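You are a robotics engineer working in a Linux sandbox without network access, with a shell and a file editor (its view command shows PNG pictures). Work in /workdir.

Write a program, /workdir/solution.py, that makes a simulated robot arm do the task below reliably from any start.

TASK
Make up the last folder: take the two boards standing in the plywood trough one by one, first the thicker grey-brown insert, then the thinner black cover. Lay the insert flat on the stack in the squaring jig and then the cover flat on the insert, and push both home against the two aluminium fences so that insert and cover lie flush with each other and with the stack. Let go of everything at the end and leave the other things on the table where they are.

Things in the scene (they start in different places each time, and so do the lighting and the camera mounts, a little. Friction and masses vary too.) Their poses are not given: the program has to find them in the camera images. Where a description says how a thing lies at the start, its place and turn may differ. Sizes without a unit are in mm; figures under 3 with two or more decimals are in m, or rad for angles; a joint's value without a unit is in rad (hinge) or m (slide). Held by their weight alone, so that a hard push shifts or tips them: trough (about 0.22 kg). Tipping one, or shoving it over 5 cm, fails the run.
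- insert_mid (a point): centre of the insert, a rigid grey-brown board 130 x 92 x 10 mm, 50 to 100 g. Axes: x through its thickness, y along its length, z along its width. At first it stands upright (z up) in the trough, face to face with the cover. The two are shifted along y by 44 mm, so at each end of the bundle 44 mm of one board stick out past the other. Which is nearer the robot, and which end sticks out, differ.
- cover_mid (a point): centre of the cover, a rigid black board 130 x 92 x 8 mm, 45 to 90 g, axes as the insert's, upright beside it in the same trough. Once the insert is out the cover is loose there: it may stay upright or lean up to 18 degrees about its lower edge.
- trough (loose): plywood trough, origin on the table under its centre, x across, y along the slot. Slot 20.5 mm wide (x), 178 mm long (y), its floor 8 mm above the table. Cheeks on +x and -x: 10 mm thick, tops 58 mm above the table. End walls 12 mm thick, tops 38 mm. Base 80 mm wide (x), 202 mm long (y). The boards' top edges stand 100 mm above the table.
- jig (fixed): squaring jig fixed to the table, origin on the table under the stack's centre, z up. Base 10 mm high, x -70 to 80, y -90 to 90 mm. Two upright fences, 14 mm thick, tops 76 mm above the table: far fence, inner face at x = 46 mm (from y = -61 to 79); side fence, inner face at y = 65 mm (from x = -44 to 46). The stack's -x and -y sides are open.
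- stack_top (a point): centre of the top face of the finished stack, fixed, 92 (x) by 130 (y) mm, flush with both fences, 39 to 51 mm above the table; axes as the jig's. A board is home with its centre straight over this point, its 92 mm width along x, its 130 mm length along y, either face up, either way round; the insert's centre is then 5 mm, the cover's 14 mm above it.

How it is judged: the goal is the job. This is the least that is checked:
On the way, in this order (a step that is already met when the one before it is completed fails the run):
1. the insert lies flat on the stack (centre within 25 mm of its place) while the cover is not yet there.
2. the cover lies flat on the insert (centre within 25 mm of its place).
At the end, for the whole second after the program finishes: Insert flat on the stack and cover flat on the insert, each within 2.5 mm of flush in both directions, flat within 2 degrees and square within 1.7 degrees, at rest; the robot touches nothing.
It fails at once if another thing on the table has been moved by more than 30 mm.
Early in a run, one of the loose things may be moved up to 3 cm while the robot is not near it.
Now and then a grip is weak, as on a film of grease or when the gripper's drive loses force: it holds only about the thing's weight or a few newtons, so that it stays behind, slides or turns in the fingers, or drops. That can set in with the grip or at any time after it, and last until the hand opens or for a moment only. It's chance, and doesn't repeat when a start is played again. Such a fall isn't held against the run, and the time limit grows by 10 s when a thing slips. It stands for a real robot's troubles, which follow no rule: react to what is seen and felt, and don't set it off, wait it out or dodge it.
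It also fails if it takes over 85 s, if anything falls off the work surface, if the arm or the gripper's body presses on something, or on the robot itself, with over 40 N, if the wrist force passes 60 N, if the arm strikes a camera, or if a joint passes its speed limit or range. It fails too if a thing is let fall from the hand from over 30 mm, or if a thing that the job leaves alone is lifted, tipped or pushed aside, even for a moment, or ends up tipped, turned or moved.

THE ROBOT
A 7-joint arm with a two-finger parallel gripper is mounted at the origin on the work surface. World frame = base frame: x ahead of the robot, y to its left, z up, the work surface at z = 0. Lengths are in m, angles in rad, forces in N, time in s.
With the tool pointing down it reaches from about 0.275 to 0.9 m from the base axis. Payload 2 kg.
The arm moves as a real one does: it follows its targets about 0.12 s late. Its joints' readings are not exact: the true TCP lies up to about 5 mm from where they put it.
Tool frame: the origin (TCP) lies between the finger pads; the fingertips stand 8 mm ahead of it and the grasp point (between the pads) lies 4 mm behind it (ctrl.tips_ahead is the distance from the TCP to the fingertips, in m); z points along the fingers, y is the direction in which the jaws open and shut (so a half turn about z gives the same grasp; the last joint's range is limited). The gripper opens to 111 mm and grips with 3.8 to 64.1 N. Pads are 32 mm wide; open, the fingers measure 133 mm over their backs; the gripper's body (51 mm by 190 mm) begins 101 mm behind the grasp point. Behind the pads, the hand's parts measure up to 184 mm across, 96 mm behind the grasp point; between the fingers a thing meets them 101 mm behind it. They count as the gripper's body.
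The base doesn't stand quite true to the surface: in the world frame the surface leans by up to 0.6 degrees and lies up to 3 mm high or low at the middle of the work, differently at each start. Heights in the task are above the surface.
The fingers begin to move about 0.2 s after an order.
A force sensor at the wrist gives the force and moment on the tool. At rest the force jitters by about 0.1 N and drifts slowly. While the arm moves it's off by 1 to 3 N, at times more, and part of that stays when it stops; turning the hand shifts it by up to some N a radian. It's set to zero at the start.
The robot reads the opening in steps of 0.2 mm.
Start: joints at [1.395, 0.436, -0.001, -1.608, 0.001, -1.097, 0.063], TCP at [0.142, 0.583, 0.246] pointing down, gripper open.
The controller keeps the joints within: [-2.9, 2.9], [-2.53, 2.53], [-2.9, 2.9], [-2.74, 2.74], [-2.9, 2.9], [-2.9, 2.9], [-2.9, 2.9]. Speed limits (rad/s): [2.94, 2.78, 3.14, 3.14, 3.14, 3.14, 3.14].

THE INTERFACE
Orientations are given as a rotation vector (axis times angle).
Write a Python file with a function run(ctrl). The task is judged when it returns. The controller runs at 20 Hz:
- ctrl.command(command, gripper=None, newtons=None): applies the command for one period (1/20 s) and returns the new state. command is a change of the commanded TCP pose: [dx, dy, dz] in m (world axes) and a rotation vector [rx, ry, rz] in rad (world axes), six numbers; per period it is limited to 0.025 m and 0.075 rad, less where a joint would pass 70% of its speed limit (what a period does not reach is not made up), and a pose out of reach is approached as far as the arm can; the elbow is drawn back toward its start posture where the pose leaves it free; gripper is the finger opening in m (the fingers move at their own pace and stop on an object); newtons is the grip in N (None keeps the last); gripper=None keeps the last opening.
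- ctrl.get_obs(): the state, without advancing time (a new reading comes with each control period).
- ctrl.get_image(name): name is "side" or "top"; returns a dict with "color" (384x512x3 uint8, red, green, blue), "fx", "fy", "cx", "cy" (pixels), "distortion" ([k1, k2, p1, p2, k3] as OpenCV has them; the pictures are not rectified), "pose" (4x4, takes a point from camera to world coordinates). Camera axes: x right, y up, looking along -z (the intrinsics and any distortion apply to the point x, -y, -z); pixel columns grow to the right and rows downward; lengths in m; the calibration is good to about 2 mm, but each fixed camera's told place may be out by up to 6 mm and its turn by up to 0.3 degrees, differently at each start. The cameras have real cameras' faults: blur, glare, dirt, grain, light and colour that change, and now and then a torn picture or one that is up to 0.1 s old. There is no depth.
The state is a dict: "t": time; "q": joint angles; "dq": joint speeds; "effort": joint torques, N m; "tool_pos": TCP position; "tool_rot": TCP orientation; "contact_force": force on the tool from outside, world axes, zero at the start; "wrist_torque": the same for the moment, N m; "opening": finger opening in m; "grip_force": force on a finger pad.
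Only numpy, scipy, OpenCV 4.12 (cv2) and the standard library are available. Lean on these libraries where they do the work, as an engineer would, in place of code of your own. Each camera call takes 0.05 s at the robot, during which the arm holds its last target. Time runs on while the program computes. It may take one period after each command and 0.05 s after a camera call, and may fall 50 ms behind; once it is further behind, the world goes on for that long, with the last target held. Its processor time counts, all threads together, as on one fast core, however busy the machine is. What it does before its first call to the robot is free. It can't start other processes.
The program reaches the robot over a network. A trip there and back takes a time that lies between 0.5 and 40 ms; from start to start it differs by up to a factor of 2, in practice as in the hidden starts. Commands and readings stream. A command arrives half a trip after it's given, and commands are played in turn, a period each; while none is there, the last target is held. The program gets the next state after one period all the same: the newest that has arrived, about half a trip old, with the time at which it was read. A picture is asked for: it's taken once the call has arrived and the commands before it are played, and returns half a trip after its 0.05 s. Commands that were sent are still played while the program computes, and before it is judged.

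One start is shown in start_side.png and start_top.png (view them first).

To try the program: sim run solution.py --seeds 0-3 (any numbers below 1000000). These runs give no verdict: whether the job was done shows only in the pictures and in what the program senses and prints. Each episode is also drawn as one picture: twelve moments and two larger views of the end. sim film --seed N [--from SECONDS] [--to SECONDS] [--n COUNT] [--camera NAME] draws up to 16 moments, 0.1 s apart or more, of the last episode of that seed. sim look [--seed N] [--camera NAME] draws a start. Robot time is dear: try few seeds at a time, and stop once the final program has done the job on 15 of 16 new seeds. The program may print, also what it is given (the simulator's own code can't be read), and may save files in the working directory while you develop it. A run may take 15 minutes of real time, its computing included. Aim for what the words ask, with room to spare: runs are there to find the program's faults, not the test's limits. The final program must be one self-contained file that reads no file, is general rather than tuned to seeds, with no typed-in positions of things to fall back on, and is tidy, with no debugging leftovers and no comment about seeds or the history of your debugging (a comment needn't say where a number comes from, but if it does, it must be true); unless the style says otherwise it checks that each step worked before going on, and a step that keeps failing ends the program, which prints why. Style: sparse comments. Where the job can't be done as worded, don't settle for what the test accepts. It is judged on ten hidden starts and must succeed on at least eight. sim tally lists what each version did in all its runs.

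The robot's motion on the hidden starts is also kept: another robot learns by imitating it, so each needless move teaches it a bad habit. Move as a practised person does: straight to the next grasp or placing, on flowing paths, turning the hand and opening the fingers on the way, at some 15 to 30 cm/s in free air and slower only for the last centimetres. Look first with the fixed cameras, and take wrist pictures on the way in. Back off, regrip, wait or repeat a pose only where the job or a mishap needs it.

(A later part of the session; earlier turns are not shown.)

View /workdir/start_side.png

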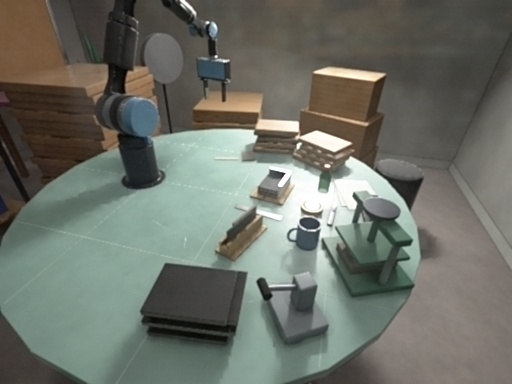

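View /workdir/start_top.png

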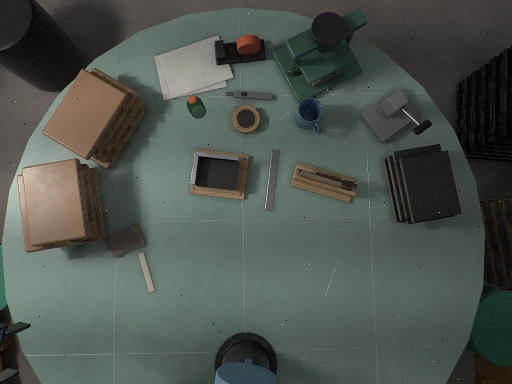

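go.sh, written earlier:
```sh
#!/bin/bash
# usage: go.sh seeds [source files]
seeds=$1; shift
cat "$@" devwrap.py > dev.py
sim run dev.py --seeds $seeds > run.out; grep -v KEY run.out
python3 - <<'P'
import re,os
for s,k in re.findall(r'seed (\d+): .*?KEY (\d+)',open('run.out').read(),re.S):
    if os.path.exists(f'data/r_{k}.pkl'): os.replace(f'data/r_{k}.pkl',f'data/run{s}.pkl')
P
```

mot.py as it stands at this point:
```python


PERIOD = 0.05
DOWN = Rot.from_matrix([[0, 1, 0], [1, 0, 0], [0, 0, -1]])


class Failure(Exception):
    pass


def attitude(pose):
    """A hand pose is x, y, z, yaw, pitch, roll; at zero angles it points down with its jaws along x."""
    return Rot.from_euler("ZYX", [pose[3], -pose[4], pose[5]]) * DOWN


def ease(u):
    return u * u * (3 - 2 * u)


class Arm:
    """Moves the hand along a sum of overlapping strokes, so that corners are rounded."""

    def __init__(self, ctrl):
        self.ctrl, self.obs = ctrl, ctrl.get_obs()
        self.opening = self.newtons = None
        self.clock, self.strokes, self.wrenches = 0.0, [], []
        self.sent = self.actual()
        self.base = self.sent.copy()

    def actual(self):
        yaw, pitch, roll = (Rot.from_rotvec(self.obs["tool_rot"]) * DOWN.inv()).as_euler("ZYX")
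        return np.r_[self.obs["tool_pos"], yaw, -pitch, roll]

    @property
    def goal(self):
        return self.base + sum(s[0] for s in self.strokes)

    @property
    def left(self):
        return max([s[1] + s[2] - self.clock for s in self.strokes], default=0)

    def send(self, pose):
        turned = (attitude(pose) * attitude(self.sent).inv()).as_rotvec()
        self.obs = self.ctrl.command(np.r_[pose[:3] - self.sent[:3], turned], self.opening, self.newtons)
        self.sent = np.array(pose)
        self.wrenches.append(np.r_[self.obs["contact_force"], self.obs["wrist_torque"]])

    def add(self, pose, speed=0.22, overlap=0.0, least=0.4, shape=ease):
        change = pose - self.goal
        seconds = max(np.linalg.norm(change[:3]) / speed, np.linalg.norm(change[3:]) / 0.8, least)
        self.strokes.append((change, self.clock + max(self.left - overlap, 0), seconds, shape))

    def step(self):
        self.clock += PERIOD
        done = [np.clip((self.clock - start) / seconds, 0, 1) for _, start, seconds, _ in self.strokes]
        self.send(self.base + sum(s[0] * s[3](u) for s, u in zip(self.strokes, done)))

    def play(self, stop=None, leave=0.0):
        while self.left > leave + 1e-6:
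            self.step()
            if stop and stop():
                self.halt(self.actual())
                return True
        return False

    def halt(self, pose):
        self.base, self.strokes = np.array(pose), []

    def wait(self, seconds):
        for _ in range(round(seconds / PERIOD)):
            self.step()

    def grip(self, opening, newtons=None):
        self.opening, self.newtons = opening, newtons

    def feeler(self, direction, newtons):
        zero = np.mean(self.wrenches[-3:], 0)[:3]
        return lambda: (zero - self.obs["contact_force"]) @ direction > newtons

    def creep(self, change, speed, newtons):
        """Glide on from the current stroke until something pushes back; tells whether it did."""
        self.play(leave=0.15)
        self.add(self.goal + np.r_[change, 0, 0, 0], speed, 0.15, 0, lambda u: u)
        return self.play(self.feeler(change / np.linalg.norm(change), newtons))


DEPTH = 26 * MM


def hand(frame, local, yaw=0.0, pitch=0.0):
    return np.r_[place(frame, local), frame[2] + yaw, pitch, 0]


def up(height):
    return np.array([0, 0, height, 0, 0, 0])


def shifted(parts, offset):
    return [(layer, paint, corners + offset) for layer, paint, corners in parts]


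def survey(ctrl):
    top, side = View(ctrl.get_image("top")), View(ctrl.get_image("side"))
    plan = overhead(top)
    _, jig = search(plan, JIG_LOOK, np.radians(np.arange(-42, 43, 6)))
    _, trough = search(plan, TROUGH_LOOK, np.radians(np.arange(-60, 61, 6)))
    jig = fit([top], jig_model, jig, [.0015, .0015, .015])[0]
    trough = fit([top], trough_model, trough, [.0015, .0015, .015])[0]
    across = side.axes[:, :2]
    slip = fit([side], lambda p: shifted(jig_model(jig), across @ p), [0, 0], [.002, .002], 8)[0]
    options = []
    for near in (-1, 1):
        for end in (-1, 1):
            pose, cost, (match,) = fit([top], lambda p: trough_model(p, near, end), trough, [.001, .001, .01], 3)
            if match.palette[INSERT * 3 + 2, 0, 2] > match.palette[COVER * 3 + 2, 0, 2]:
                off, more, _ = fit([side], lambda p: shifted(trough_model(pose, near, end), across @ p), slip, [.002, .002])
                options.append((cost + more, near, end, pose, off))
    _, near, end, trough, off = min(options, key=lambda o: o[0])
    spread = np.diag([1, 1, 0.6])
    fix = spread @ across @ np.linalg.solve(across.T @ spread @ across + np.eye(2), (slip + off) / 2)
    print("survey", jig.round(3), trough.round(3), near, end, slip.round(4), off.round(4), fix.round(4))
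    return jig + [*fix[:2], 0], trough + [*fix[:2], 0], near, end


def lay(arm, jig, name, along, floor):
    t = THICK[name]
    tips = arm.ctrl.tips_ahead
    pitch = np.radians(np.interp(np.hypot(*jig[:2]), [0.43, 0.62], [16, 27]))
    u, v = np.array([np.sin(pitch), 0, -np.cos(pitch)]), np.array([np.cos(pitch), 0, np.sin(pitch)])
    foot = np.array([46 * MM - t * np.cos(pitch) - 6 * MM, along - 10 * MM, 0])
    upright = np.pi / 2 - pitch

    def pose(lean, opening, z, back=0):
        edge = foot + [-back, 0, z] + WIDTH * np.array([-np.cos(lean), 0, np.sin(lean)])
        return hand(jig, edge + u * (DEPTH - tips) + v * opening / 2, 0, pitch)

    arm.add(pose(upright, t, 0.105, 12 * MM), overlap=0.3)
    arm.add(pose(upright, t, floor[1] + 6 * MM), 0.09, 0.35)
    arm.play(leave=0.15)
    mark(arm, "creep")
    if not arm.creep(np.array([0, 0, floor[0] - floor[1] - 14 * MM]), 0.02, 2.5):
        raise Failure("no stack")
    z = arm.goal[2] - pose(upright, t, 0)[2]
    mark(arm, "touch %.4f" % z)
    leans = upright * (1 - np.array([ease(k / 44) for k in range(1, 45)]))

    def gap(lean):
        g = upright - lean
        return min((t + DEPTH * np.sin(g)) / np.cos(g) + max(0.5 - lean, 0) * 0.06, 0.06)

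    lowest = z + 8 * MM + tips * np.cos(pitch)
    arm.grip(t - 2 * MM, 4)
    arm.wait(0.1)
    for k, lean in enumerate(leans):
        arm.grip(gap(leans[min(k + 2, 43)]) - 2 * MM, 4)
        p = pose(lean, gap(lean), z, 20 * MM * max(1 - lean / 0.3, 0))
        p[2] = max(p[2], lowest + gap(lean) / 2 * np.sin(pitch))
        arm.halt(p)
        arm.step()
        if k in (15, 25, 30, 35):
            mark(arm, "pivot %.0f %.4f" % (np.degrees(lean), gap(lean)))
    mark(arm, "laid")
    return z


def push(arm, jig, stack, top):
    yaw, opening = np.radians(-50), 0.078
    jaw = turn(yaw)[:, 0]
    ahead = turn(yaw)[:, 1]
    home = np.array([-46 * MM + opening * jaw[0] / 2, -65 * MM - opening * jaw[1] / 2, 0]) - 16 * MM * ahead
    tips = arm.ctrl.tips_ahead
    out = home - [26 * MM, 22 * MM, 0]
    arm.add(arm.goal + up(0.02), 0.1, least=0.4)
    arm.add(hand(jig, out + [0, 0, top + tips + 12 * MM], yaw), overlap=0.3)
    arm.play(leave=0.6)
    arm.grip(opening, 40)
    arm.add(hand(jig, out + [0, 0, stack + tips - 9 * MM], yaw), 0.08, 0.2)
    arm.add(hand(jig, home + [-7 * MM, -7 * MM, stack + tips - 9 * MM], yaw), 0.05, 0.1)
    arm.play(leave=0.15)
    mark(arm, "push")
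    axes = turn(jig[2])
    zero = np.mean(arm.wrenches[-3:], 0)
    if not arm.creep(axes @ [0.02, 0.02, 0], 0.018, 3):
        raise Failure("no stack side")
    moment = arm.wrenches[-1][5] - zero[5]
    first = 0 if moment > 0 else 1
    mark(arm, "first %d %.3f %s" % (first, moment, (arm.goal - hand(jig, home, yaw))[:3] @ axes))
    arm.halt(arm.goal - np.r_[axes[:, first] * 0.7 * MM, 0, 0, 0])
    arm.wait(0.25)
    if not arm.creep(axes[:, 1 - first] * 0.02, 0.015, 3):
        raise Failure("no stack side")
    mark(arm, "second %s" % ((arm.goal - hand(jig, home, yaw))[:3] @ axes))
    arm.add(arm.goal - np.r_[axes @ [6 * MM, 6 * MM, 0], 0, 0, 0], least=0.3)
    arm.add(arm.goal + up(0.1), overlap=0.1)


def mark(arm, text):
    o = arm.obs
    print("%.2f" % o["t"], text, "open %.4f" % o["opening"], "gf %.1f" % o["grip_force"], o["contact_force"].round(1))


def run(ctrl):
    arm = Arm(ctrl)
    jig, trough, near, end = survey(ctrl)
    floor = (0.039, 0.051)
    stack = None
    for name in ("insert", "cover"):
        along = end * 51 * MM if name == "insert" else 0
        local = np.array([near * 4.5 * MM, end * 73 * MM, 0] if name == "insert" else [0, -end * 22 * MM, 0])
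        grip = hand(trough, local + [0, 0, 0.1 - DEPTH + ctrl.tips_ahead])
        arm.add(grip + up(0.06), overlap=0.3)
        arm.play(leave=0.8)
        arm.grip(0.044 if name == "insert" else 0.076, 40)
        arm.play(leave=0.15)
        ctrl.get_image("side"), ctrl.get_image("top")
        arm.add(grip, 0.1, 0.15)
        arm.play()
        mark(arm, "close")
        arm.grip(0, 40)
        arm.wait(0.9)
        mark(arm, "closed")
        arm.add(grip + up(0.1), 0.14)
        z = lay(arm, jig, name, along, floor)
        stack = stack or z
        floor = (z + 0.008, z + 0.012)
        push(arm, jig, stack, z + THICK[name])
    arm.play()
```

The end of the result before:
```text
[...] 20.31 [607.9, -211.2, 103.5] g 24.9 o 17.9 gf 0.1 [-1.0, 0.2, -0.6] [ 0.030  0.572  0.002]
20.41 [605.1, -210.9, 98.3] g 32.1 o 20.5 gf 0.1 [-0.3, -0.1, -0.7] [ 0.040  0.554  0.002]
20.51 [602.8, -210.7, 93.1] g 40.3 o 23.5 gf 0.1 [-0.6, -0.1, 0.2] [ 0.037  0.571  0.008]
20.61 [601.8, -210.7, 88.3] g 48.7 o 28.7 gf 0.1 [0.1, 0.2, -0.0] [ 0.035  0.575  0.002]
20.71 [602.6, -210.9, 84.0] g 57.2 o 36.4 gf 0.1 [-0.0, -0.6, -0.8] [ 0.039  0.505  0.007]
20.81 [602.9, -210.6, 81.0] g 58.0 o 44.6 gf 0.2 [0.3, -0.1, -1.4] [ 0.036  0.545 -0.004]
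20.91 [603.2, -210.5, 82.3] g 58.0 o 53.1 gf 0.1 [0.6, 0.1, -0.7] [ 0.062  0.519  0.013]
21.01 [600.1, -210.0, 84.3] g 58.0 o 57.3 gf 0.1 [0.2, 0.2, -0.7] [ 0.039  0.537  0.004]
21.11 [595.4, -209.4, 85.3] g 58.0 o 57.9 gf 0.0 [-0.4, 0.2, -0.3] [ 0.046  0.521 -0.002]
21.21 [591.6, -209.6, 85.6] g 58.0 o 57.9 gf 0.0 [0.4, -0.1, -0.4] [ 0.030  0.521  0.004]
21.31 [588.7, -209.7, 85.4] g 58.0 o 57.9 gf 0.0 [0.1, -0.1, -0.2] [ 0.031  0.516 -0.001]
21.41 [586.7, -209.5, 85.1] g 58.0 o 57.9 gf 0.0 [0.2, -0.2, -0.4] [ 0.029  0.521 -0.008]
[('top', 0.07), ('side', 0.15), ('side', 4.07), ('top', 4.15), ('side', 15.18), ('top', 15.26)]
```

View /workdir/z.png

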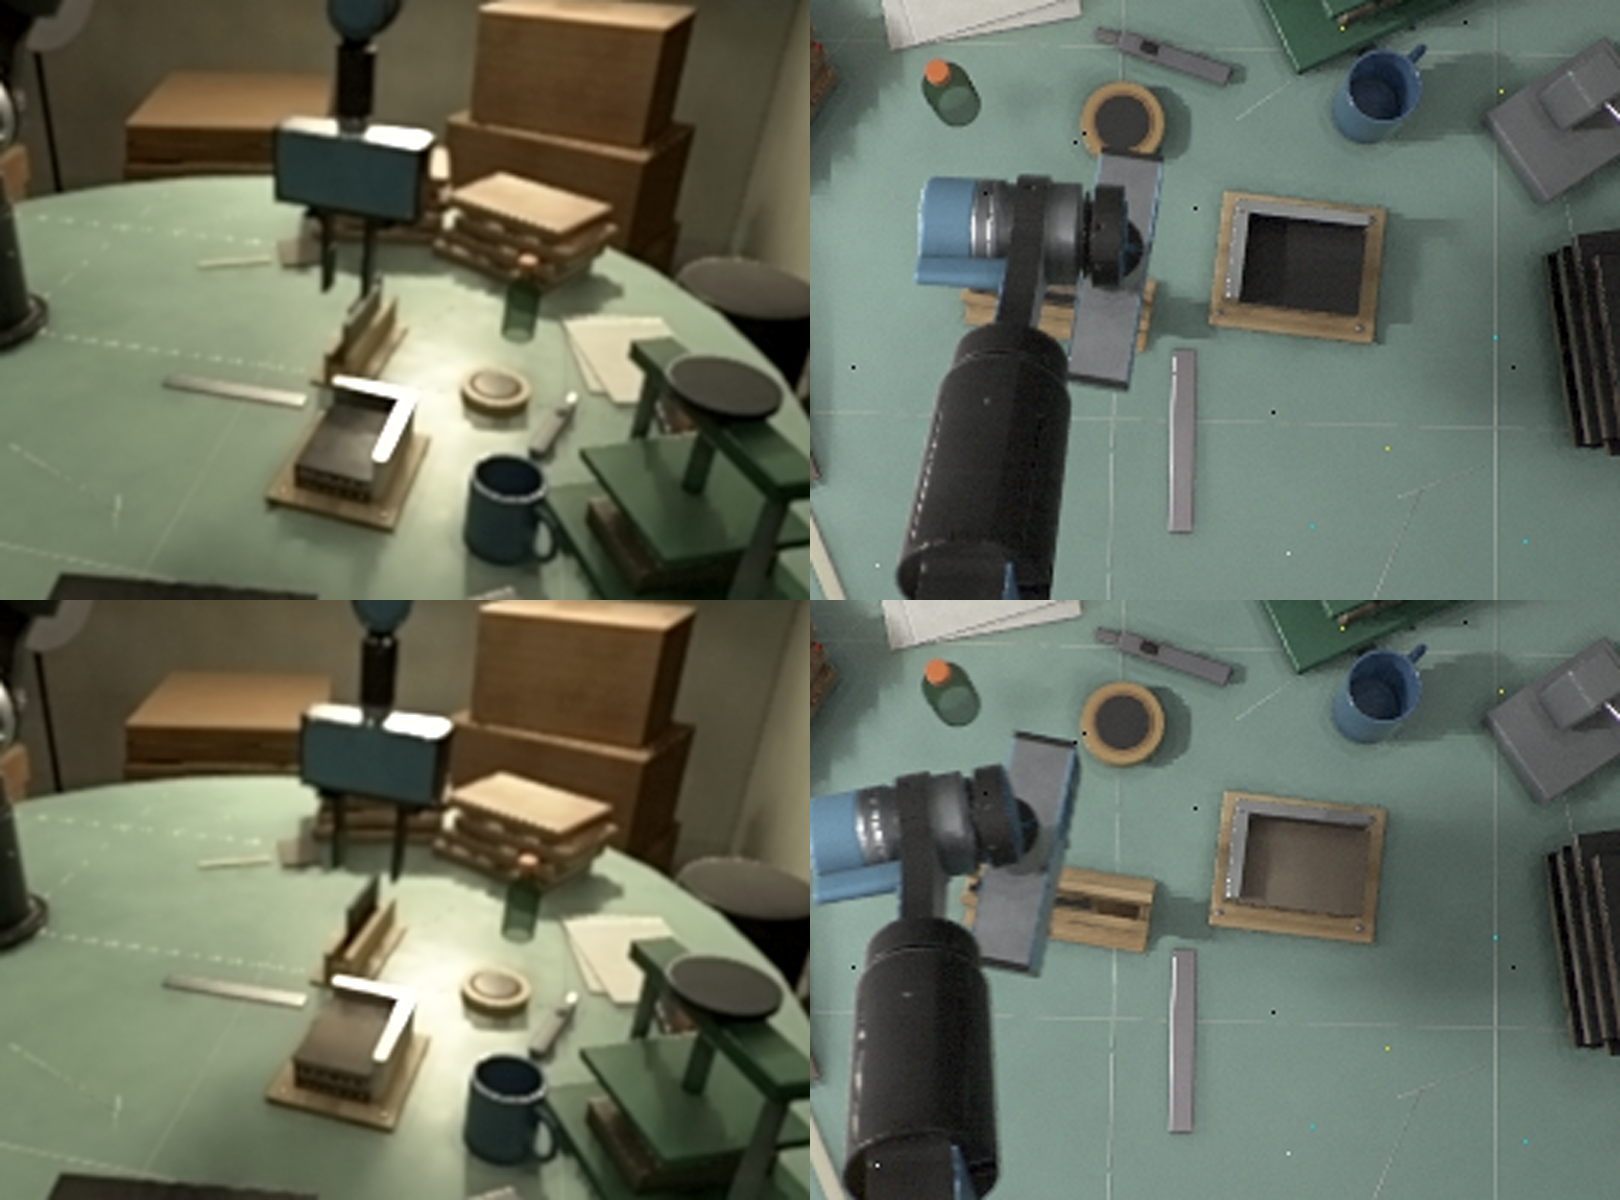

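```bash
cd /workdir; python3 - <<'E'
s=open('mot.py').read()
s=s.replace("return u * u * (3 - 2 * u)","return u ** 3 * (10 - 15 * u + 6 * u * u)")
a=s.index("    leans = upright");b=s.index("def mark")
s=s[:a]+'''    leans = upright * (1 + np.cos(np.linspace(0, np.pi, 45)[1:])) / 2
    lowest = z + 8 * MM + (tips - DEPTH) * 0 + tips * np.cos(pitch)
    arm.grip(0, 4)
    for k, lean in enumerate(leans):
        g = upright - lean
        gap = min((t + DEPTH * np.sin(g)) / np.cos(g), 0.055)
        if lean < np.radians(27):
            arm.grip(min(max(arm.opening, arm.obs["opening"]) + 4 * MM, 0.055), 4)
        p = pose(lean, gap, z, 20 * MM * max(1 - lean / 0.3, 0))
        p[2] = max(p[2], lowest + gap / 2 * np.sin(pitch))
        arm.halt(p)
        arm.step()
        if k in (20, 25, 30, 35):
            mark(arm, "pivot %.0f %.4f" % (np.degrees(lean), gap))
    mark(arm, "laid")
    return z


def push(arm, jig, stack, top):
    yaw, opening = np.radians(-50), 0.078
    jaw = turn(yaw)[:, 0]
    ahead = turn(yaw)[:, 1]
    tips = arm.ctrl.tips_ahead
    home = np.array([-46 * MM + opening * jaw[0] / 2, -65 * MM - opening * jaw[1] / 2, stack + tips - 9 * MM]) - 16 * MM * ahead
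    out = home - [28 * MM, 24 * MM, 0]
    arm.add(arm.goal + up(0.02), 0.1, least=0.5)
    arm.add(hand(jig, [*out[:2], top + tips + 12 * MM], yaw), overlap=0.4)
    arm.play(leave=0.7)
    arm.grip(opening, 40)
    arm.add(hand(jig, out, yaw), 0.06, 0.4)
    axes = turn(jig[2])
    for axis in (0, 1):
        along = axes[:, axis]
        distance = (home - out)[axis] - 9 * MM
        arm.add(arm.goal + np.r_[along * distance, 0, 0, 0], 0.04, 0.2)
        if not arm.creep(along * 0.022, 0.018, 3):
            raise Failure("no stack side")
        mark(arm, "axis %d %s" % (axis, ((arm.goal - hand(jig, home, yaw))[:3] @ axes * 1e3).round(1)))
        arm.halt(arm.goal - np.r_[along * 1.3 * MM, 0, 0, 0])
    arm.add(arm.goal - np.r_[axes @ [5 * MM, 5 * MM, 0], 0, 0, 0], least=0.35)
    arm.add(arm.goal + up(0.1), 0.15, overlap=0.2)


'''+s[b:]
s=s.replace('''        arm.grip(0, 40)
        arm.wait(0.9)
''','''        for w in np.arange(arm.opening, -0.004, -0.005):
            arm.grip(max(w, 0), 40)
            arm.step()
        arm.wait(0.2)
''')
s=s.replace("speed=0.22","speed=0.2").replace("arm.add(grip + up(0.1), 0.14)","arm.add(grip + up(0.1), 0.12)").replace("0.105, 12 * MM), overlap=0.3","0.105, 12 * MM), overlap=0.45").replace("0.09, 0.35)","0.07, 0.55)")
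s=s.replace("arm.add(grip, 0.1, 0.15)","arm.add(grip, 0.08, 0.15)")
s=s.replace("    arm.play()\n","    arm.play()\n") + "    ctrl.get_image('side'), ctrl.get_image('top')\n"
open('mot.py','w').write(s)
E
./go.sh 11 vis.py mot.py
```

```text
seed 11: ran (11.72 s, 0.7 s of it while the program computed)
  peaks (forces smoothed over 0.04 s; joint_speed as a share of its limit): {'wrist_N': 2.97, 'joint_speed': 0.4}
  printed:
    survey [ 0.417  0.124 -0.217] [ 0.628 -0.143 -0.213] 1 -1 [0.0037 0.0019] [0.0068 0.0022] [ 0.0027  0.0001 -0.0006]
    6.26 close open 0.0440 gf 0.0 [-0.  -0.2 -0.7]
    6.96 closed open 0.0100 gf 40.0 [-0.6  0.2  1. ]
    9.11 creep open 0.0004 gf 0.0 [-0.8 -0.4 -0.2]
    Traceback (most recent call last):
      File "/workdir/dev.py", line 431, in run
        _run(L)
        ~~~~^^^
      File "/workdir/dev.py", line 398, in run
        z = lay(arm, jig, name, along, floor)
      File "/workdir/dev.py", line 324, in lay
        raise Failure("no stack")
    program.Failure: no stack
    
seed 11 drawn, picture: /workdir/pics/film_33_11.png
1 run
```

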